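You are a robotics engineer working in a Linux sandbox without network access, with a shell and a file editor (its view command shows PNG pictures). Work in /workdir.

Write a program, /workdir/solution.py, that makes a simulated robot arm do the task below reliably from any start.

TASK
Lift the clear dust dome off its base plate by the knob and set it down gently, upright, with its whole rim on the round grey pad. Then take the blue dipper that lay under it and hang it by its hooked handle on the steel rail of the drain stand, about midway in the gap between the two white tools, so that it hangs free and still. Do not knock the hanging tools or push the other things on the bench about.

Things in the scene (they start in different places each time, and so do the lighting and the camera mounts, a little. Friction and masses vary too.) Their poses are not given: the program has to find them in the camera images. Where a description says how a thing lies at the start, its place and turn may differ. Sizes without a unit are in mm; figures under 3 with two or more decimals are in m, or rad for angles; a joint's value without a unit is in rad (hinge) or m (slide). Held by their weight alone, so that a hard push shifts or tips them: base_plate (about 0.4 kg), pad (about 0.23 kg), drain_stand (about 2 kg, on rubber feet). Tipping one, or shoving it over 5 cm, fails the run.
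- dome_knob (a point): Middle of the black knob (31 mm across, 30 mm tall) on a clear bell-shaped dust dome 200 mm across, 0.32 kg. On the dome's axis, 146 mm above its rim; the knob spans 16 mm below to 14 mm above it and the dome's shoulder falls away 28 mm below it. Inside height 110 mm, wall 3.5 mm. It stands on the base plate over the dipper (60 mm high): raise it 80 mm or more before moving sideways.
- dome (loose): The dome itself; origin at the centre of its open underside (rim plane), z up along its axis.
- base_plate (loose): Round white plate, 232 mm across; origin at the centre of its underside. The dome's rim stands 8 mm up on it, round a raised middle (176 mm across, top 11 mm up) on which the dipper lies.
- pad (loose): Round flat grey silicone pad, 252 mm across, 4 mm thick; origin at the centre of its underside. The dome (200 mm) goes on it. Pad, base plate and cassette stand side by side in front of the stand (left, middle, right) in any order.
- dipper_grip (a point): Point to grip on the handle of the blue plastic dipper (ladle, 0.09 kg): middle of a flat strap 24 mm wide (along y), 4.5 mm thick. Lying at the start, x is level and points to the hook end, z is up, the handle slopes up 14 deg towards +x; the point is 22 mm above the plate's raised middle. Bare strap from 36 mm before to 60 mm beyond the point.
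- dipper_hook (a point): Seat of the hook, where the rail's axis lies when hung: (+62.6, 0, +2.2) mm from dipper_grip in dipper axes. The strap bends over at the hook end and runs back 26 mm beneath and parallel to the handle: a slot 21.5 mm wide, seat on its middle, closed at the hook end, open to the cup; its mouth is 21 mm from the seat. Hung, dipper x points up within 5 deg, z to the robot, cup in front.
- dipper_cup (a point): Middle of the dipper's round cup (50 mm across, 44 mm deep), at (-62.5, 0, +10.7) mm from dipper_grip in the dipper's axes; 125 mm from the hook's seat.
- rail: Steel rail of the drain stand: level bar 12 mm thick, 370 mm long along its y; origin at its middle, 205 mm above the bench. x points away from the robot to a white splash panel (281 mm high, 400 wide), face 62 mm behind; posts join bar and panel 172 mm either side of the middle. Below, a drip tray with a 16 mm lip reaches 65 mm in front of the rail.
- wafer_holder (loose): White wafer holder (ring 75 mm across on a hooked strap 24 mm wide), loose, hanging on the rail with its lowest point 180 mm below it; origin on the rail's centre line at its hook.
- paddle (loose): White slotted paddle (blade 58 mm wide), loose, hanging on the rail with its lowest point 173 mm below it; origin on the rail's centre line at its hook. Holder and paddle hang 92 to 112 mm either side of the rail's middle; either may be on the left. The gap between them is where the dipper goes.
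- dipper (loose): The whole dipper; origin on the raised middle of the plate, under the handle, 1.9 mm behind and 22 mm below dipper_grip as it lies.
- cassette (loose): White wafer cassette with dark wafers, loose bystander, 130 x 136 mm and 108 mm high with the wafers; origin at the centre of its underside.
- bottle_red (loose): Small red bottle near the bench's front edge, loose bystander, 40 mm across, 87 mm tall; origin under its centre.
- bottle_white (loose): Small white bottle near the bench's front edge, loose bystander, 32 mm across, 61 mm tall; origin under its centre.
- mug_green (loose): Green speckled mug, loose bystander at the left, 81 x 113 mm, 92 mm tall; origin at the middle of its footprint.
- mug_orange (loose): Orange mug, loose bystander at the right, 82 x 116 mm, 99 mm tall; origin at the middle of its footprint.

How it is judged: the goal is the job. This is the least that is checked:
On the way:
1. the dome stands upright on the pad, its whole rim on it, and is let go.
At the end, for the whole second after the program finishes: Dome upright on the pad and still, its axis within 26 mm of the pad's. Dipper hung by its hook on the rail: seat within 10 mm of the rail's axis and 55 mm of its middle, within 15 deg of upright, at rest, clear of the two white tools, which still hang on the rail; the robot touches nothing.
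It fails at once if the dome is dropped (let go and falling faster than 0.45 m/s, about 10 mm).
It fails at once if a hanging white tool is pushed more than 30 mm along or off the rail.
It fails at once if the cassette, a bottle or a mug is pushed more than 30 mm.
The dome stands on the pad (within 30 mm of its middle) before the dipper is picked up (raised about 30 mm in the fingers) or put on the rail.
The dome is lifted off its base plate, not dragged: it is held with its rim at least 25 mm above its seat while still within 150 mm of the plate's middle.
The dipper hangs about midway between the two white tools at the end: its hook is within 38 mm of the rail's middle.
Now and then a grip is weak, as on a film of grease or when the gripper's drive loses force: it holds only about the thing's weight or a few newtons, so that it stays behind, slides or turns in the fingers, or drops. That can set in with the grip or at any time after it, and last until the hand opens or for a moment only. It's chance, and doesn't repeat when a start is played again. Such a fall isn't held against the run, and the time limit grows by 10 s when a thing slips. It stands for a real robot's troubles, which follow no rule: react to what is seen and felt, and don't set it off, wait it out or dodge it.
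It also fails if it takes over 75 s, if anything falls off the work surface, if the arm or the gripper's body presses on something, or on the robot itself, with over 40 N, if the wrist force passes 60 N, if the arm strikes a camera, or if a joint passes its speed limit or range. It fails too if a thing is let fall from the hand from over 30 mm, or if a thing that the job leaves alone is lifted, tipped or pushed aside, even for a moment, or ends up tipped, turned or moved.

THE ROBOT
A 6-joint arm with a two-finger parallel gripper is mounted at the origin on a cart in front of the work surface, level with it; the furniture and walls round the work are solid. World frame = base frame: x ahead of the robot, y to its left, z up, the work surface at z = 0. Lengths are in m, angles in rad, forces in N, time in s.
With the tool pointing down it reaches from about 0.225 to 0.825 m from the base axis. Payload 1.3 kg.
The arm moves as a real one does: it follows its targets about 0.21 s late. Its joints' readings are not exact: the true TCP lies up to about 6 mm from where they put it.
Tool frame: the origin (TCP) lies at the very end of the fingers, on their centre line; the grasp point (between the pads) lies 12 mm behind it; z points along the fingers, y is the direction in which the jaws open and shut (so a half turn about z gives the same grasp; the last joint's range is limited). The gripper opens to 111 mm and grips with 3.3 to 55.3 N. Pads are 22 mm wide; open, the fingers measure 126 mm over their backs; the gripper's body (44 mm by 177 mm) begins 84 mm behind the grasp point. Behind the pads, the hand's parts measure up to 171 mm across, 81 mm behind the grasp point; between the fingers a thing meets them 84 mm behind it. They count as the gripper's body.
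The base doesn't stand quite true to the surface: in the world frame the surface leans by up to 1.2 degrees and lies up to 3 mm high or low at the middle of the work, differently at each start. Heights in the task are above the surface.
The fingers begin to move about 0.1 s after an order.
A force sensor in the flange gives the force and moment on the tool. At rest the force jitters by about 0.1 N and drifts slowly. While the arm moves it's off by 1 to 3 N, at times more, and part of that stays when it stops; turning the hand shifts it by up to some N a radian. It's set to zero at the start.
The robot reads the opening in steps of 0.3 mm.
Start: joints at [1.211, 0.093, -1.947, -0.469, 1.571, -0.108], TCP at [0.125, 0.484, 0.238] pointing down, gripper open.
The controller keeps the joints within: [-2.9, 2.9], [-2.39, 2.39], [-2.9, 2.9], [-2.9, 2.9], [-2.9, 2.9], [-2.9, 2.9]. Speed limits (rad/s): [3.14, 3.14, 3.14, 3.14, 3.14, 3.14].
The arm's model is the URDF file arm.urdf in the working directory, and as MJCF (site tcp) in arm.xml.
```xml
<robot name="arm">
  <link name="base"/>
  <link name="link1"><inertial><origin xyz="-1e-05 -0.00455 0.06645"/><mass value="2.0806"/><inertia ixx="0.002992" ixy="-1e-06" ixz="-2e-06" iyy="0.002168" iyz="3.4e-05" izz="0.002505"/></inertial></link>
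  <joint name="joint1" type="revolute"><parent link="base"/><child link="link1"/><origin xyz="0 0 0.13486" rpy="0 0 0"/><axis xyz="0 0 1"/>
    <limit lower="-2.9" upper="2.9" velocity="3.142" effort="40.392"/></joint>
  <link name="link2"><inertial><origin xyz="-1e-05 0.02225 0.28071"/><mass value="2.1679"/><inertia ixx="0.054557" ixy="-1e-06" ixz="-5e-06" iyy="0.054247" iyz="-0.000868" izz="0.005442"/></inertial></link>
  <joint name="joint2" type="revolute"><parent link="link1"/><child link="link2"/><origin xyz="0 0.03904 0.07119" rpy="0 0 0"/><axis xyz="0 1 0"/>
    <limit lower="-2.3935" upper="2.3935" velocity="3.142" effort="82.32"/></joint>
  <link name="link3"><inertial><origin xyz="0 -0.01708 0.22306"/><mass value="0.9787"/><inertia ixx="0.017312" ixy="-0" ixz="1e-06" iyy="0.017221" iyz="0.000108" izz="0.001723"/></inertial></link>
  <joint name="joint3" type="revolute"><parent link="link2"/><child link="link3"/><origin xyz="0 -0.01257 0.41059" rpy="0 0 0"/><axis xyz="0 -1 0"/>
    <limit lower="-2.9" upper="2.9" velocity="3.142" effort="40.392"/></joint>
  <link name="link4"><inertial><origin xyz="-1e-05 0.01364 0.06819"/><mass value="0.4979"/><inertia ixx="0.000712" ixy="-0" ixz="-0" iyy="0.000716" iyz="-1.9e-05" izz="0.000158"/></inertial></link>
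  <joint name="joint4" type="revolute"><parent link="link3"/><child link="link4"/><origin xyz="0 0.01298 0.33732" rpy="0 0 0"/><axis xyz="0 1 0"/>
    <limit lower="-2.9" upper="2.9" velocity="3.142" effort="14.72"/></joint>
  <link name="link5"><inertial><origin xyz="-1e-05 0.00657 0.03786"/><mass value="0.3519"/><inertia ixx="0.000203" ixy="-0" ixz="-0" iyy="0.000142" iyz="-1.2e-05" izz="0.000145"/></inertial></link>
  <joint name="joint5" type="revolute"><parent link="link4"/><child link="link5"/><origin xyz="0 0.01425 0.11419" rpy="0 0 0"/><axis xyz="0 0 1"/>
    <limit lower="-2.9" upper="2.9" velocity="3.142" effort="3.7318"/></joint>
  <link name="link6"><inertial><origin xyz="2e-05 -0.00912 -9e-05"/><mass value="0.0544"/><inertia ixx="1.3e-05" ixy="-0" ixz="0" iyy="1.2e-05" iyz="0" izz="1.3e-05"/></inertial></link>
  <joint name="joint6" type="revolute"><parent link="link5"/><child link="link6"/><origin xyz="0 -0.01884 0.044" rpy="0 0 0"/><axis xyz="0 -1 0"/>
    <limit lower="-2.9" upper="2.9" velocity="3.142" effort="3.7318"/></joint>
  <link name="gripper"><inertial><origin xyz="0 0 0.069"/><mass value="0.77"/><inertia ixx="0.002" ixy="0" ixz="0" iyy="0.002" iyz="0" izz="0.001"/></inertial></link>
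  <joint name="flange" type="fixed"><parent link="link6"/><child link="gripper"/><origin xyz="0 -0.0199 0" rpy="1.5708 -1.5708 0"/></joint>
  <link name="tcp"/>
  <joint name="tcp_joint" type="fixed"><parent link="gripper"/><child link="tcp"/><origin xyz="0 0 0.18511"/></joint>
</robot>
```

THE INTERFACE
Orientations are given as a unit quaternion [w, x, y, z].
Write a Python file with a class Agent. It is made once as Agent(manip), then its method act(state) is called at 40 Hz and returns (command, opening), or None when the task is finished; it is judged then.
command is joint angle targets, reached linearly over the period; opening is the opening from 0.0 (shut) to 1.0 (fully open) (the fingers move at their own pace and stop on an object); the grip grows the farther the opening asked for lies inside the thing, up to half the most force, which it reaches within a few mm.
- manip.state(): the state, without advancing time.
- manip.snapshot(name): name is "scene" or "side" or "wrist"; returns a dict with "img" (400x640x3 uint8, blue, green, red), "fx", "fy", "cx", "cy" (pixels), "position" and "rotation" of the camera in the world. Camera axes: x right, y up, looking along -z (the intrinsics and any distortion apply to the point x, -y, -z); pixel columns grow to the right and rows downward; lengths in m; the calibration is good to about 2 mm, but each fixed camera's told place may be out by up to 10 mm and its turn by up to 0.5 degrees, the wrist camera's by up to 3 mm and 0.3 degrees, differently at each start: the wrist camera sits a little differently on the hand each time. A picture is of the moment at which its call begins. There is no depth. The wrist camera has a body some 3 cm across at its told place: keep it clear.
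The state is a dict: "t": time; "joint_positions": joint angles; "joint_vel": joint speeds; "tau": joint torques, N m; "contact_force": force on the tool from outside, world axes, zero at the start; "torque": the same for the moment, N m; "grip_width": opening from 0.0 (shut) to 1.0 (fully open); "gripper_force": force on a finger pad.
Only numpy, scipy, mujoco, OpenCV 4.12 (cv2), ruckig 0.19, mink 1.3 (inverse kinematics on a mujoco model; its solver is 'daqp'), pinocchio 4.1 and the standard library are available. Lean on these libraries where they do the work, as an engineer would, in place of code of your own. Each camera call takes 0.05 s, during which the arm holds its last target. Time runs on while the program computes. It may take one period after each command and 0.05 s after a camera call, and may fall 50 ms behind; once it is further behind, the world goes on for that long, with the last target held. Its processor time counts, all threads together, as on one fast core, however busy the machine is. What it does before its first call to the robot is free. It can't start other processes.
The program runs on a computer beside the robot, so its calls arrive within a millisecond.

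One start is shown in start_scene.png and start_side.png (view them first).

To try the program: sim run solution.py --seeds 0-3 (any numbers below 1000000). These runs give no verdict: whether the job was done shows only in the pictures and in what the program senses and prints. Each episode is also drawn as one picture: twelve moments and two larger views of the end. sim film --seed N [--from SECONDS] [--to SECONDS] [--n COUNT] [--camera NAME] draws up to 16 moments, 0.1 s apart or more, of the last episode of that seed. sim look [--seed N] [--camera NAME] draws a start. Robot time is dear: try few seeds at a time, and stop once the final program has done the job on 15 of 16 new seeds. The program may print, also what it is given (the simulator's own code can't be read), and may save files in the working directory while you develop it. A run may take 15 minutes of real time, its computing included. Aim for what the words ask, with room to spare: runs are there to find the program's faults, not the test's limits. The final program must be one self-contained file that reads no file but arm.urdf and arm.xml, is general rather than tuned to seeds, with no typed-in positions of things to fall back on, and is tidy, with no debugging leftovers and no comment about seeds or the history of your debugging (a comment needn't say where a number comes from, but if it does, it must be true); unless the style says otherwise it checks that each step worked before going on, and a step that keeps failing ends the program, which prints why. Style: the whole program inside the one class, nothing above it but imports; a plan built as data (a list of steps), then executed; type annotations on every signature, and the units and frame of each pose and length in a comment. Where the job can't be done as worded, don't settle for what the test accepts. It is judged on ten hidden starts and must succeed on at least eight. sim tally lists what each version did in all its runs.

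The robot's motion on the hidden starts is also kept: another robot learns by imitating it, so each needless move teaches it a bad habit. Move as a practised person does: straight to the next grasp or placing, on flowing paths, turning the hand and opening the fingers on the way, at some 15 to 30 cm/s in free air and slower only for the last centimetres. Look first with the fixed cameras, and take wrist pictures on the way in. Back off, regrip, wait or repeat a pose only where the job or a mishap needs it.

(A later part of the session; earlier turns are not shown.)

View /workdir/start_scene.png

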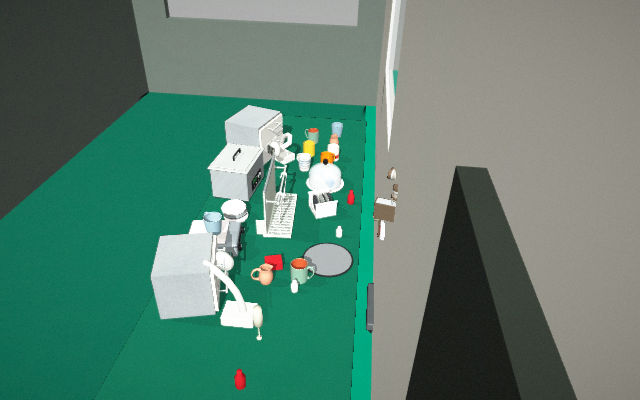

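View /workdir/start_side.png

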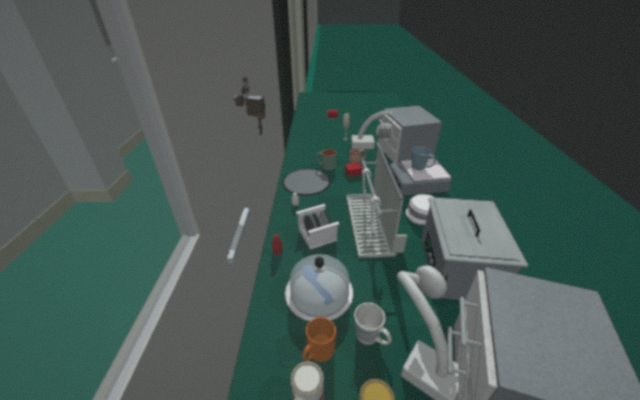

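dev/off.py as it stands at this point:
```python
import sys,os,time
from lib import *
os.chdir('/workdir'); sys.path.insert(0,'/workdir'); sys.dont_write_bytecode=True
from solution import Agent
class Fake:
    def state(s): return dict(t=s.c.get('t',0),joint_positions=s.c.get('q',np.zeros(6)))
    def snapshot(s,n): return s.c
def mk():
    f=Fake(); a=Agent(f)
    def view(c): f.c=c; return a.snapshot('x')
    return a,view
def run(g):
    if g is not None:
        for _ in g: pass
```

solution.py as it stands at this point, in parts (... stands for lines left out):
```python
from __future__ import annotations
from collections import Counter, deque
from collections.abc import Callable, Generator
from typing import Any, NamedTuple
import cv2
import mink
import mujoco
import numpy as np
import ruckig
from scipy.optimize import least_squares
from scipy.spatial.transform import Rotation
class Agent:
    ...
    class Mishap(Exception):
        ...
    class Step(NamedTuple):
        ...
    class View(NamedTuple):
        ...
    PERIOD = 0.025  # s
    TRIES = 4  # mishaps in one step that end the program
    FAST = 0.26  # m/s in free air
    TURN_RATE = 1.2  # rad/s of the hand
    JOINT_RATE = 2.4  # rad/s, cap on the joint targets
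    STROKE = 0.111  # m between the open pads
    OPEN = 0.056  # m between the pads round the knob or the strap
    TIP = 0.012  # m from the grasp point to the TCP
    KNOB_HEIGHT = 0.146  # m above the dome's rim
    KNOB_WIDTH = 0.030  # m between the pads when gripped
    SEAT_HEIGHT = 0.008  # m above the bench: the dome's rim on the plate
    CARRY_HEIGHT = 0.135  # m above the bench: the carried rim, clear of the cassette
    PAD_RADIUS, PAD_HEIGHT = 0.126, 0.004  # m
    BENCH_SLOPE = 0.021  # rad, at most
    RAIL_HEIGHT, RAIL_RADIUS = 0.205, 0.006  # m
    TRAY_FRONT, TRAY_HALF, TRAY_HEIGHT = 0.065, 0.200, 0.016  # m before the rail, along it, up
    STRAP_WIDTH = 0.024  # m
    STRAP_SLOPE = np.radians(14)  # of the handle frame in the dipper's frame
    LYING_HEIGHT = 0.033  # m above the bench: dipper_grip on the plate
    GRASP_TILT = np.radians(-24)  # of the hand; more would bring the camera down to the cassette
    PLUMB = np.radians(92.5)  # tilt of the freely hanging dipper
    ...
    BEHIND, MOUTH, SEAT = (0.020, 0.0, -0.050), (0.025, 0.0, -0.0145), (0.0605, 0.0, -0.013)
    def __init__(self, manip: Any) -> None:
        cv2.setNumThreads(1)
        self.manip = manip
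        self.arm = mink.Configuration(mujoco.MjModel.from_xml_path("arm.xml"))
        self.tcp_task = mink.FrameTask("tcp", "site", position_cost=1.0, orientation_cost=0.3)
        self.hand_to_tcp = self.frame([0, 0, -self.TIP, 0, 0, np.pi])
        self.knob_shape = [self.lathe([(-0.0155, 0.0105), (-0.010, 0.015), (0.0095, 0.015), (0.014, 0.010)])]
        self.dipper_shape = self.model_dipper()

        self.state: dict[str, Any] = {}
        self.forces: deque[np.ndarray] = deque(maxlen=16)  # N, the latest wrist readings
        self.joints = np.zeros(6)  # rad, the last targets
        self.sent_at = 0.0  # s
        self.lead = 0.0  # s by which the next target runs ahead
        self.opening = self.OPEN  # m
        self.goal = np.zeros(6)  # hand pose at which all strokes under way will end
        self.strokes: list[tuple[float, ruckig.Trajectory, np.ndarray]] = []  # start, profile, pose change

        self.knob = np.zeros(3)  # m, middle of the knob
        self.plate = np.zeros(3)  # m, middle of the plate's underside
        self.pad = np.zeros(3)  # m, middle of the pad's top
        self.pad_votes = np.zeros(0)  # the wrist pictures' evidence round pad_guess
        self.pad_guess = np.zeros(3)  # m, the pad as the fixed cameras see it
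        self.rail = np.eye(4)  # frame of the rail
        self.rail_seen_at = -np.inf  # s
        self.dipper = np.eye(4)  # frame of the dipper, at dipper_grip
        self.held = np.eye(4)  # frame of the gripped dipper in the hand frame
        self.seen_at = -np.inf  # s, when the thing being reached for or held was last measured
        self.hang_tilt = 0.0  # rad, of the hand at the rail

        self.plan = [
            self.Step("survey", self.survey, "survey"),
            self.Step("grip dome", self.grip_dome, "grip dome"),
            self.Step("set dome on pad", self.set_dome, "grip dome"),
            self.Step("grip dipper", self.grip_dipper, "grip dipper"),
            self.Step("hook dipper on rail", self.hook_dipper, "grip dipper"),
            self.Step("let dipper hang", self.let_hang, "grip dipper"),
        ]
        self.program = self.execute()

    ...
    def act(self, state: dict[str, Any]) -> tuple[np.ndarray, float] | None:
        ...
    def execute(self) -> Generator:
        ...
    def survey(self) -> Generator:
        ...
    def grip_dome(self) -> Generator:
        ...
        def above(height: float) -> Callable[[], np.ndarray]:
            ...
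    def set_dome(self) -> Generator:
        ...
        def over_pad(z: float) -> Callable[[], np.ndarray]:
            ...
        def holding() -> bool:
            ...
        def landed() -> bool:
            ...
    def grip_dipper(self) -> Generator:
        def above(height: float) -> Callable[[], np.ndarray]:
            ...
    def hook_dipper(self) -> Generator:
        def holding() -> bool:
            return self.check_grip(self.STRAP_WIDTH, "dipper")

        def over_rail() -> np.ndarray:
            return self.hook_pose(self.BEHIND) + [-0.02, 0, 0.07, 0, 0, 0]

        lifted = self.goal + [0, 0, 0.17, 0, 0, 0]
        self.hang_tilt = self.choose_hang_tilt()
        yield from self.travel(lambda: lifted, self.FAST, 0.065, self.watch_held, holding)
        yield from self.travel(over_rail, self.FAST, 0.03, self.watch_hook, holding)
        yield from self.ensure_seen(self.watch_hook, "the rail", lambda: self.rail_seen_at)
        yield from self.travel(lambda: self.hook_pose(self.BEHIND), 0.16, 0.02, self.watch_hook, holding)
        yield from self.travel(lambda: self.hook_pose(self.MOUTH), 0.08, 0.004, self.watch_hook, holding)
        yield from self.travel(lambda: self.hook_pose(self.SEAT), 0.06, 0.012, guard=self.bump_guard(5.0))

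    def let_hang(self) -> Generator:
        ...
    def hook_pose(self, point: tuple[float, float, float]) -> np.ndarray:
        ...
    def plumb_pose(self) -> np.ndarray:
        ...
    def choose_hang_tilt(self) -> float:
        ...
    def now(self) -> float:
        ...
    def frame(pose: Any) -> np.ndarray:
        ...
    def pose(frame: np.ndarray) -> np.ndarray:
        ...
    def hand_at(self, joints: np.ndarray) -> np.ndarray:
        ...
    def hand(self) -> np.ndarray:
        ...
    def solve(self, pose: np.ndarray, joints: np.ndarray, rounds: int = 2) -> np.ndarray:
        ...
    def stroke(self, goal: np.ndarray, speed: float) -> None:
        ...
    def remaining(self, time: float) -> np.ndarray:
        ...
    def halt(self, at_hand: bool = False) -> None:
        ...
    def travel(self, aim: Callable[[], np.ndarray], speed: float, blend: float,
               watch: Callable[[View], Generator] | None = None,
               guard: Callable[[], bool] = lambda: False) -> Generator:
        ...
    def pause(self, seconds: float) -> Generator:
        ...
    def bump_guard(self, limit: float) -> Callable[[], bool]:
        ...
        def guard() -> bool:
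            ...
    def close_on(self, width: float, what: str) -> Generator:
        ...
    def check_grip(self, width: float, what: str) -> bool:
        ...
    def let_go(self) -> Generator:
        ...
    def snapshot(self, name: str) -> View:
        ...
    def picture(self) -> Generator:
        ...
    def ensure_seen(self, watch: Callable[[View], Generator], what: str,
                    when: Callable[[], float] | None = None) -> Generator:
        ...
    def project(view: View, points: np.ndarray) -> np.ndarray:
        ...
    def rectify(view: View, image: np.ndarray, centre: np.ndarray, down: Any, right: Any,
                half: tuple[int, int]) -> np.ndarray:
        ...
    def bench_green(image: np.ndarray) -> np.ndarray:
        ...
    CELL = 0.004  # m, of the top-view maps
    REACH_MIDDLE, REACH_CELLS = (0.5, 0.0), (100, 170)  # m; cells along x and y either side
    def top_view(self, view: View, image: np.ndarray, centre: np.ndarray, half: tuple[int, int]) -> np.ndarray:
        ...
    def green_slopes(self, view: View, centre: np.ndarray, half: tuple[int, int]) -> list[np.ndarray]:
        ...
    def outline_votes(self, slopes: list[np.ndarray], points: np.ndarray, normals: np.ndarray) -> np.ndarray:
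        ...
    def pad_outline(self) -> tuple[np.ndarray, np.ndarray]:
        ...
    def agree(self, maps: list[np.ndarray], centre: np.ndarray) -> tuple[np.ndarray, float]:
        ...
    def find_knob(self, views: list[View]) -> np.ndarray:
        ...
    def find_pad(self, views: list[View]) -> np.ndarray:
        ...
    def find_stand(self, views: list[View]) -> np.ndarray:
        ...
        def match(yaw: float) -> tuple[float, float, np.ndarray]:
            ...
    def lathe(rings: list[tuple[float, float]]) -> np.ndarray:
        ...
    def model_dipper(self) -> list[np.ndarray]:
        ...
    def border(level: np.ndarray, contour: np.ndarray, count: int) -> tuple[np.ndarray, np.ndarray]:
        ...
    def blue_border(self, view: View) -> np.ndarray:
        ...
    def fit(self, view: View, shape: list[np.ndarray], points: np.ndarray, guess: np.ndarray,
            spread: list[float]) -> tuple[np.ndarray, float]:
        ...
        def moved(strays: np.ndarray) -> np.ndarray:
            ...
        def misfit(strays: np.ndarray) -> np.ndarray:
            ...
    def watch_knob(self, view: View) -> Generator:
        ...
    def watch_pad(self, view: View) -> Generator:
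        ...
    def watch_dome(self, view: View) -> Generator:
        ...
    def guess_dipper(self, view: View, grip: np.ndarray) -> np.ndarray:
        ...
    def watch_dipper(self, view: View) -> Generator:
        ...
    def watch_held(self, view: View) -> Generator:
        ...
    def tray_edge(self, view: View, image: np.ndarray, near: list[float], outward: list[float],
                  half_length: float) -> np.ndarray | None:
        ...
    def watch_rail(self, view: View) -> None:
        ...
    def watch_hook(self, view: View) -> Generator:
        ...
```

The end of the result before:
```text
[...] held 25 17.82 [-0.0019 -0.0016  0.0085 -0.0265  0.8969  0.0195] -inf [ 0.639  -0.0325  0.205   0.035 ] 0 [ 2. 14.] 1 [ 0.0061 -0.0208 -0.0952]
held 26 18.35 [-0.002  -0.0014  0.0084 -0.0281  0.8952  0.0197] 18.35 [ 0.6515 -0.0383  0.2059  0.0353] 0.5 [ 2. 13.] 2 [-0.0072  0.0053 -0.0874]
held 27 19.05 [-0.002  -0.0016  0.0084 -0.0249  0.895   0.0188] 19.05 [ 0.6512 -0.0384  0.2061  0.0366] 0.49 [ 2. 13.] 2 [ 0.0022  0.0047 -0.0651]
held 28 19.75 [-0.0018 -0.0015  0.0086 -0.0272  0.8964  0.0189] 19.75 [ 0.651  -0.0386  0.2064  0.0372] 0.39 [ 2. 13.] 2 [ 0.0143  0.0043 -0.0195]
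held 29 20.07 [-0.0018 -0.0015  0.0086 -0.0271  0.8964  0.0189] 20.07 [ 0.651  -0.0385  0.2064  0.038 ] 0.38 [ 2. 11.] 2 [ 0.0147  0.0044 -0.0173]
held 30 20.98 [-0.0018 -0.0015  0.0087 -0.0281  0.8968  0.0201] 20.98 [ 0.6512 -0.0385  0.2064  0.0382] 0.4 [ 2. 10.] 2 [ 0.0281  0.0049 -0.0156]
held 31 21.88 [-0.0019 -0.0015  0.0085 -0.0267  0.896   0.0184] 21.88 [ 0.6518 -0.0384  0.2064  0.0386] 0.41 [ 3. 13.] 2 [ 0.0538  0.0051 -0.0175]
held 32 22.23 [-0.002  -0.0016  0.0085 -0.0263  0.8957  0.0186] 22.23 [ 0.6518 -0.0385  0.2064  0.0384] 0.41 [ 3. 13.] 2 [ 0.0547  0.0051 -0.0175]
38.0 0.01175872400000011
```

```bash
cd /workdir; mkdir -p dev/logs; cat > dev/tail.py <<'E'

import pickle as _p, os as _os, time as _time
_Base=Agent
class _Tap:
    def __init__(s,m,a): s.m,s.a=m,a
    def state(s): return s.m.state()
    def snapshot(s,n):
        st=s.m.state(); c=s.m.snapshot(n); s.a._put('pic',dict(c,name=n,tag=s.a._step,t=st['t'],q=st['joint_positions'],w=st['grip_width'],est=s.a._est())); return c
class Agent(_Base):
    def __init__(s,m):
        super().__init__(_Tap(m,s)); s._f=None; s._step=''; s._m=m
        def wrap(st):
            def run():
                s._step=st.name; s._marks.append(f'{st.name}@{s.now():.1f}'); yield from st.run()
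            return st._replace(run=run)
        s._marks=[]; s.plan=[wrap(x) for x in s.plan]
    def _est(s): return {k:np.copy(getattr(s,k)) for k in ('knob','plate','pad','pad_guess','rail','dipper','held','seen_at','rail_seen_at','hang_tilt','goal') if hasattr(s,k)}
    def _put(s,k,v):
        if s._f is None:
            import zlib
            s._id=_time.strftime('%H%M%S')+'_%05d'%(zlib.crc32(np.array(s._m.state()['joint_positions']).tobytes())%100000)
            s._f=open(f'/workdir/dev/logs/{s._id}.pkl','wb',buffering=0); print('log',s._id)
        s._f.write(_p.dumps((k,v)))
    def act(s,st):
        t=_time.process_time(); r=super().act(st)
        s._put('log',dict(st,cmd=s.joints.copy(),open=s.opening,step=s._step,est=s._est(),cpu=_time.process_time()-t))
        if r is None: print(*s._marks)
        return r
E
cat > dev/go.sh <<'E'
#!/bin/bash
cd /workdir; cat solution.py dev/tail.py $2 > dev/logged.py; sim run dev/logged.py --seeds $1
E
chmod +x dev/go.sh
cat > dev/rep.py <<'E'
import sys,glob
from off import *
fn=glob.glob(f'dev/logs/*{sys.argv[1]}*.pkl')[-1] if len(sys.argv)>1 else sorted(glob.glob('dev/logs/*.pkl'),key=os.path.getmtime)[-1]
d=load(fn); a,view=mk(); L=d['log']; t=np.array([l['t'] for l in L])
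H=np.array([a.hand_at(l['joint_positions']) for l in L]); P=H[:,:3,3]
sp=np.r_[0,0,np.linalg.norm(P[2:]-P[:-2],axis=1)/(t[2:]-t[:-2])]
plot([('z',P[:,2]),('speed',sp),('F',[l['contact_force'] for l in L]),('w, grip/50',[[l['grip_width'],l['gripper_force']/50,l['open']/.111] for l in L]),('qd',[l['joint_vel'] for l in L]),('cpu',[min(l['cpu'],0.12) for l in L])],t,'dev/o2.png',1900,200)
for c in d['pics']:
    if c['name']!='wrist': continue
    e=next((l['est'] for l in L if l['t']>c['t']+0.16),L[-1]['est']); v=view(c); s=f"{c['t']:.2f} {c['tag'][:14]:14} hand{a.pose(v.hand)[:5].round(3)} seen {int(e['seen_at']>c['t'])} "
    if 'dome' in c['tag']: s+=f"knob{e['knob']} pad{e['pad'][:2]} yaw {a.pose(e['dipper'])[3]:.2f}"
    elif 'grip dipper' in c['tag'] or 'find' in c['tag']: s+=f"dip{a.pose(e['dipper'])}"
    else: s+=f"held{a.pose(e['held'])[[0,2,4]]} rail {int(e['rail_seen_at']>c['t'])}{a.pose(e['rail'])[:4]} inhook{(np.linalg.inv(v.hand@e['held']@a.frame([0,0,0,0,a.STRAP_SLOPE,0]))@e['rail'])[[0,2],3]}"
    print(s)
ims=[]
for i,c in enumerate(d['pics']):
    if c['name']=='wrist' and (len(sys.argv)<3 or float(sys.argv[2])<=c['t']<=float(sys.argv[3])):
        im=cv2.resize(c['img'],(320,200),interpolation=cv2.INTER_AREA); cv2.putText(im,f"{i} {c['t']:.2f}",(5,15),0,0.5,(0,255,255),1); ims.append(im)
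while len(ims)%6: ims.append(ims[0]*0)
cv2.imwrite('dev/o.png',np.vstack([np.hstack(ims[i:i+6]) for i in range(0,len(ims),6)]))
E
dev/go.sh 5; cd dev; python3 rep.py
```

```text
seed 5: ran (22.04 s, 0.17 s of it while the program computed)
  peaks (forces smoothed over 0.04 s; joint_speed as a share of its limit): {'wrist_N': 7.49, 'joint_speed': 0.6}
  printed:
    log 083549_83589
    Done after 20.7 s.
    survey@0.0 grip dome@0.3 set dome on pad@5.5 grip dipper@10.5 hook dipper on rail@14.1 let dipper hang@17.9
seed 5 drawn, picture: /workdir/pics/film_22_5.png
1 run
0.44 grip dome      hand[ 0.122  0.481  0.241  1.32  -0.026] seen 0 knob[ 0.5071 -0.2612  0.154 ] pad[0.4303 0.1906] yaw 0.00
0.74 grip dome      hand[ 0.126  0.468  0.237  1.294 -0.037] seen 0 knob[ 0.5071 -0.2612  0.154 ] pad[0.4324 0.1841] yaw 0.00
1.04 grip dome      hand[ 0.155  0.416  0.238  1.166 -0.031] seen 0 knob[ 0.5071 -0.2612  0.154 ] pad[0.4324 0.1845] yaw 0.00
1.34 grip dome      hand[ 0.193  0.349  0.239  0.999 -0.022] seen 0 knob[ 0.5071 -0.2612  0.154 ] pad[0.4323 0.1845] yaw 0.00
1.64 grip dome      hand[ 0.228  0.28   0.238  0.833 -0.019] seen 0 knob[ 0.5071 -0.2612  0.154 ] pad[0.4323 0.1847] yaw 0.00
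1.94 grip dome      hand[ 0.264  0.211  0.237  0.664 -0.016] seen 0 knob[ 0.5071 -0.2612  0.154 ] pad[0.4322 0.1848] yaw 0.00
2.24 grip dome      hand[ 0.299  0.142  0.235  0.497 -0.015] seen 0 knob[ 0.5071 -0.2612  0.154 ] pad[0.4322 0.1849] yaw 0.00
2.54 grip dome      hand[ 0.33   0.073  0.231  0.33  -0.018] seen 0 knob[ 0.5071 -0.2612  0.154 ] pad[0.4322 0.1849] yaw 0.00
2.84 grip dome      hand[ 0.366  0.005  0.231  0.161 -0.015] seen 0 knob[ 0.5071 -0.2612  0.154 ] pad[0.4322 0.1849] yaw 0.00
3.14 grip dome      hand[ 0.402 -0.063  0.23  -0.003 -0.013] seen 0 knob[ 0.5071 -0.2612  0.154 ] pad[0.4321 0.1849] yaw 0.00
3.44 grip dome      hand[ 0.438 -0.132  0.23  -0.171 -0.012] seen 0 knob[ 0.5071 -0.2612  0.154 ] pad[0.4321 0.1848] yaw 0.00
3.67 grip dome      hand[ 0.466 -0.184  0.23  -0.296 -0.005] seen 0 knob[ 0.5071 -0.2612  0.154 ] pad[0.4322 0.1847] yaw 0.00
3.79 grip dome      hand[ 0.48  -0.212  0.229 -0.363 -0.005] seen 1 knob[ 0.5019 -0.2612  0.1442] pad[0.4322 0.1847] yaw 0.00
3.92 grip dome      hand[ 0.491 -0.236  0.229 -0.417 -0.005] seen 1 knob[ 0.5019 -0.2612  0.1442] pad[0.4322 0.1847] yaw 0.61
4.14 grip dome      hand[ 0.5   -0.261  0.229 -0.471 -0.003] seen 1 knob[ 0.5014 -0.2606  0.1433] pad[0.4322 0.1846] yaw 0.61
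4.44 grip dome      hand[ 0.511 -0.257  0.223 -0.468  0.01 ] seen 1 knob[ 0.5015 -0.2607  0.1439] pad[0.4322 0.1846] yaw 0.61
5.14 grip dome      hand[ 0.502 -0.261  0.156 -0.475  0.   ] seen 0 knob[ 0.5015 -0.2607  0.1439] pad[0.4322 0.1846] yaw 0.61
5.64 set dome on pa hand[ 0.502 -0.26   0.145 -0.475  0.002] seen 0 knob[ 0.502  -0.2604  0.1399] pad[0.4322 0.1846] yaw 0.61
5.94 set dome on pa hand[ 0.497 -0.258  0.145 -0.48  -0.022] seen 0 knob[ 0.4959 -0.2591  0.1399] pad[0.4322 0.1846] yaw 0.61
6.32 set dome on pa hand[ 0.498 -0.26   0.214 -0.479 -0.023] seen 0 knob[ 0.4975 -0.2591  0.1399] pad[0.4322 0.1846] yaw 0.61
6.62 set dome on pa hand[ 0.494 -0.255  0.258 -0.466 -0.02 ] seen 0 knob[ 0.4963 -0.2275  0.1399] pad[0.4322 0.1846] yaw 0.61
6.92 set dome on pa hand[ 0.492 -0.194  0.274 -0.345 -0.003] seen 0 knob[ 0.4866 -0.1463  0.1399] pad[0.4322 0.1846] yaw 0.61
7.22 set dome on pa hand[ 0.481 -0.117  0.275 -0.192 -0.005] seen 0 knob[ 0.4739 -0.0705  0.1399] pad[0.4321 0.1846] yaw 0.61
7.52 set dome on pa hand[ 0.469 -0.038  0.276 -0.04  -0.002] seen 0 knob[0.4613 0.0068 0.1399] pad[0.432  0.1846] yaw 0.61
7.82 set dome on pa hand[ 0.456  0.039  0.276  0.114 -0.001] seen 0 knob[0.4485 0.0835 0.1399] pad[0.432  0.1846] yaw 0.61
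10.47 set dome on pa hand[ 0.432  0.185  0.162  0.42  -0.001] seen 0 knob[0.4349 0.1851 0.1496] pad[0.432  0.1846] yaw 0.61
10.67 grip dipper    hand[0.432 0.185 0.187 0.42  0.001] seen 0 dip[ 0.5015 -0.2607  0.0229  0.6109 -0.      0.    ]
10.97 grip dipper    hand[ 0.434  0.175  0.205  0.427 -0.007] seen 0 dip[ 0.5015 -0.2607  0.0229  0.6109 -0.      0.    ]
11.29 grip dipper    hand[ 0.444  0.114  0.204  0.451 -0.063] seen 0 dip[ 0.5015 -0.2607  0.0229  0.6109 -0.      0.    ]
11.59 grip dipper    hand[ 0.456  0.039  0.203  0.482 -0.127] seen 1 dip[ 0.506  -0.2617  0.0229  0.5916 -0.0001  0.0421]
11.92 grip dipper    hand[ 0.47  -0.044  0.199  0.514 -0.207] seen 1 dip[ 0.506  -0.2607  0.0226  0.5926 -0.003   0.0224]
12.22 grip dipper    hand[ 0.485 -0.122  0.195  0.532 -0.28 ] seen 1 dip[ 0.5056 -0.2602  0.0217  0.5941 -0.0078  0.0137]
12.49 grip dipper    hand[ 0.496 -0.191  0.19   0.561 -0.347] seen 1 dip[ 0.5058 -0.2586  0.0227  0.5971 -0.0028  0.0096]
12.79 grip dipper    hand[ 0.502 -0.249  0.174  0.581 -0.403] seen 1 dip[ 0.5062 -0.2576  0.0236  0.5985  0.0001  0.007 ]
13.09 grip dipper    hand[ 0.51  -0.259  0.128  0.594 -0.412] seen 1 dip[ 0.5064 -0.2575  0.0242  0.599   0.0006  0.0098]
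14.22 hook dipper on hand[ 0.507 -0.258  0.027  0.599 -0.418] seen 1 held[ 0.0011 -0.0012  0.4263] rail 0[0.6709 0.0309 0.205  0.1047] inhook[0.3322 0.0977]
14.54 hook dipper on hand[ 0.502 -0.255  0.032  0.605 -0.426] seen 1 held[ 0.0011 -0.0012  0.4264] rail 0[0.6709 0.0309 0.205  0.1047] inhook[0.3322 0.0924]
14.92 hook dipper on hand[ 0.503 -0.256  0.11   0.604 -0.426] seen 1 held[ 0.0011 -0.0012  0.4269] rail 0[0.6709 0.0309 0.205  0.1047] inhook[0.3128 0.0172]
15.22 hook dipper on hand[ 0.506 -0.249  0.174  0.581 -0.383] seen 1 held[ 0.0011 -0.0014  0.4262] rail 0[0.6709 0.0309 0.205  0.1047] inhook[ 0.2867 -0.0533]
15.54 hook dipper on hand[ 0.525 -0.198  0.206  0.471 -0.142] seen 1 held[ 0.0011 -0.0014  0.4293] rail 0[0.6709 0.0309 0.205  0.1047] inhook[ 0.2007 -0.1186]
15.84 hook dipper on hand[ 0.55  -0.128  0.222  0.35   0.154] seen 1 held[ 0.0012 -0.0012  0.4345] rail 0[0.6709 0.0309 0.205  0.1047] inhook[ 0.1007 -0.1335]
16.14 hook dipper on hand[ 0.576 -0.057  0.244  0.225  0.475] seen 1 held[ 0.0011 -0.0016  0.4322] rail 1[0.6735 0.0356 0.2047 0.0796] inhook[ 0.0122 -0.1185]
16.39 hook dipper on hand[ 0.592 -0.005  0.256  0.133  0.694] seen 1 held[ 0.0012 -0.0015  0.4329] rail 1[0.6743 0.0357 0.204  0.0781] inhook[-0.0331 -0.0929]
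16.72 hook dipper on hand[0.604 0.023 0.246 0.065 0.795] seen 1 held[ 0.0013 -0.0014  0.4323] rail 1[0.6744 0.0356 0.2037 0.0783] inhook[-0.0347 -0.0735]
16.97 hook dipper on hand[0.612 0.026 0.21  0.054 0.795] seen 1 held[ 0.0013 -0.0014  0.433 ] rail 0[0.6744 0.0356 0.2037 0.0783] inhook[-0.0007 -0.0609]
17.27 hook dipper on hand[0.629 0.03  0.189 0.061 0.801] seen 1 held[ 0.0013 -0.0014  0.4326] rail 0[0.6744 0.0356 0.2037 0.0783] inhook[ 0.019 -0.042]
19.67 let dipper han hand[0.639 0.038 0.179 0.074 0.804] seen 0 held[ 0.0013 -0.0014  0.4326] rail 0[0.6744 0.0356 0.2037 0.0783] inhook[ 0.0279 -0.0304]
19.84 let dipper han hand[0.63  0.036 0.187 0.073 0.803] seen 0 held[ 0.0013 -0.0014  0.4326] rail 0[0.6744 0.0356 0.2037 0.0783] inhook[ 0.0203 -0.0403]
20.02 let dipper han hand[0.628 0.035 0.189 0.071 0.803] seen 0 held[ 0.0013 -0.0014  0.4326] rail 0[0.6744 0.0356 0.2037 0.0783] inhook[ 0.0186 -0.0432]
20.22 let dipper han hand[0.627 0.034 0.19  0.07  0.803] seen 0 held[ 0.0013 -0.0014  0.4326] rail 0[0.6744 0.0356 0.2037 0.0783] inhook[ 0.0181 -0.0439]
20.39 let dipper han hand[0.627 0.034 0.19  0.07  0.803] seen 0 held[ 0.0013 -0.0014  0.4326] rail 0[0.6744 0.0356 0.2037 0.0783] inhook[ 0.018 -0.044]
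20.59 let dipper han hand[0.627 0.034 0.19  0.07  0.803] seen 0 held[ 0.0013 -0.0014  0.4326] rail 0[0.6744 0.0356 0.2037 0.0783] inhook[ 0.0179 -0.0441]
```

View /workdir/dev/o.png

View /workdir/dev/o2.png

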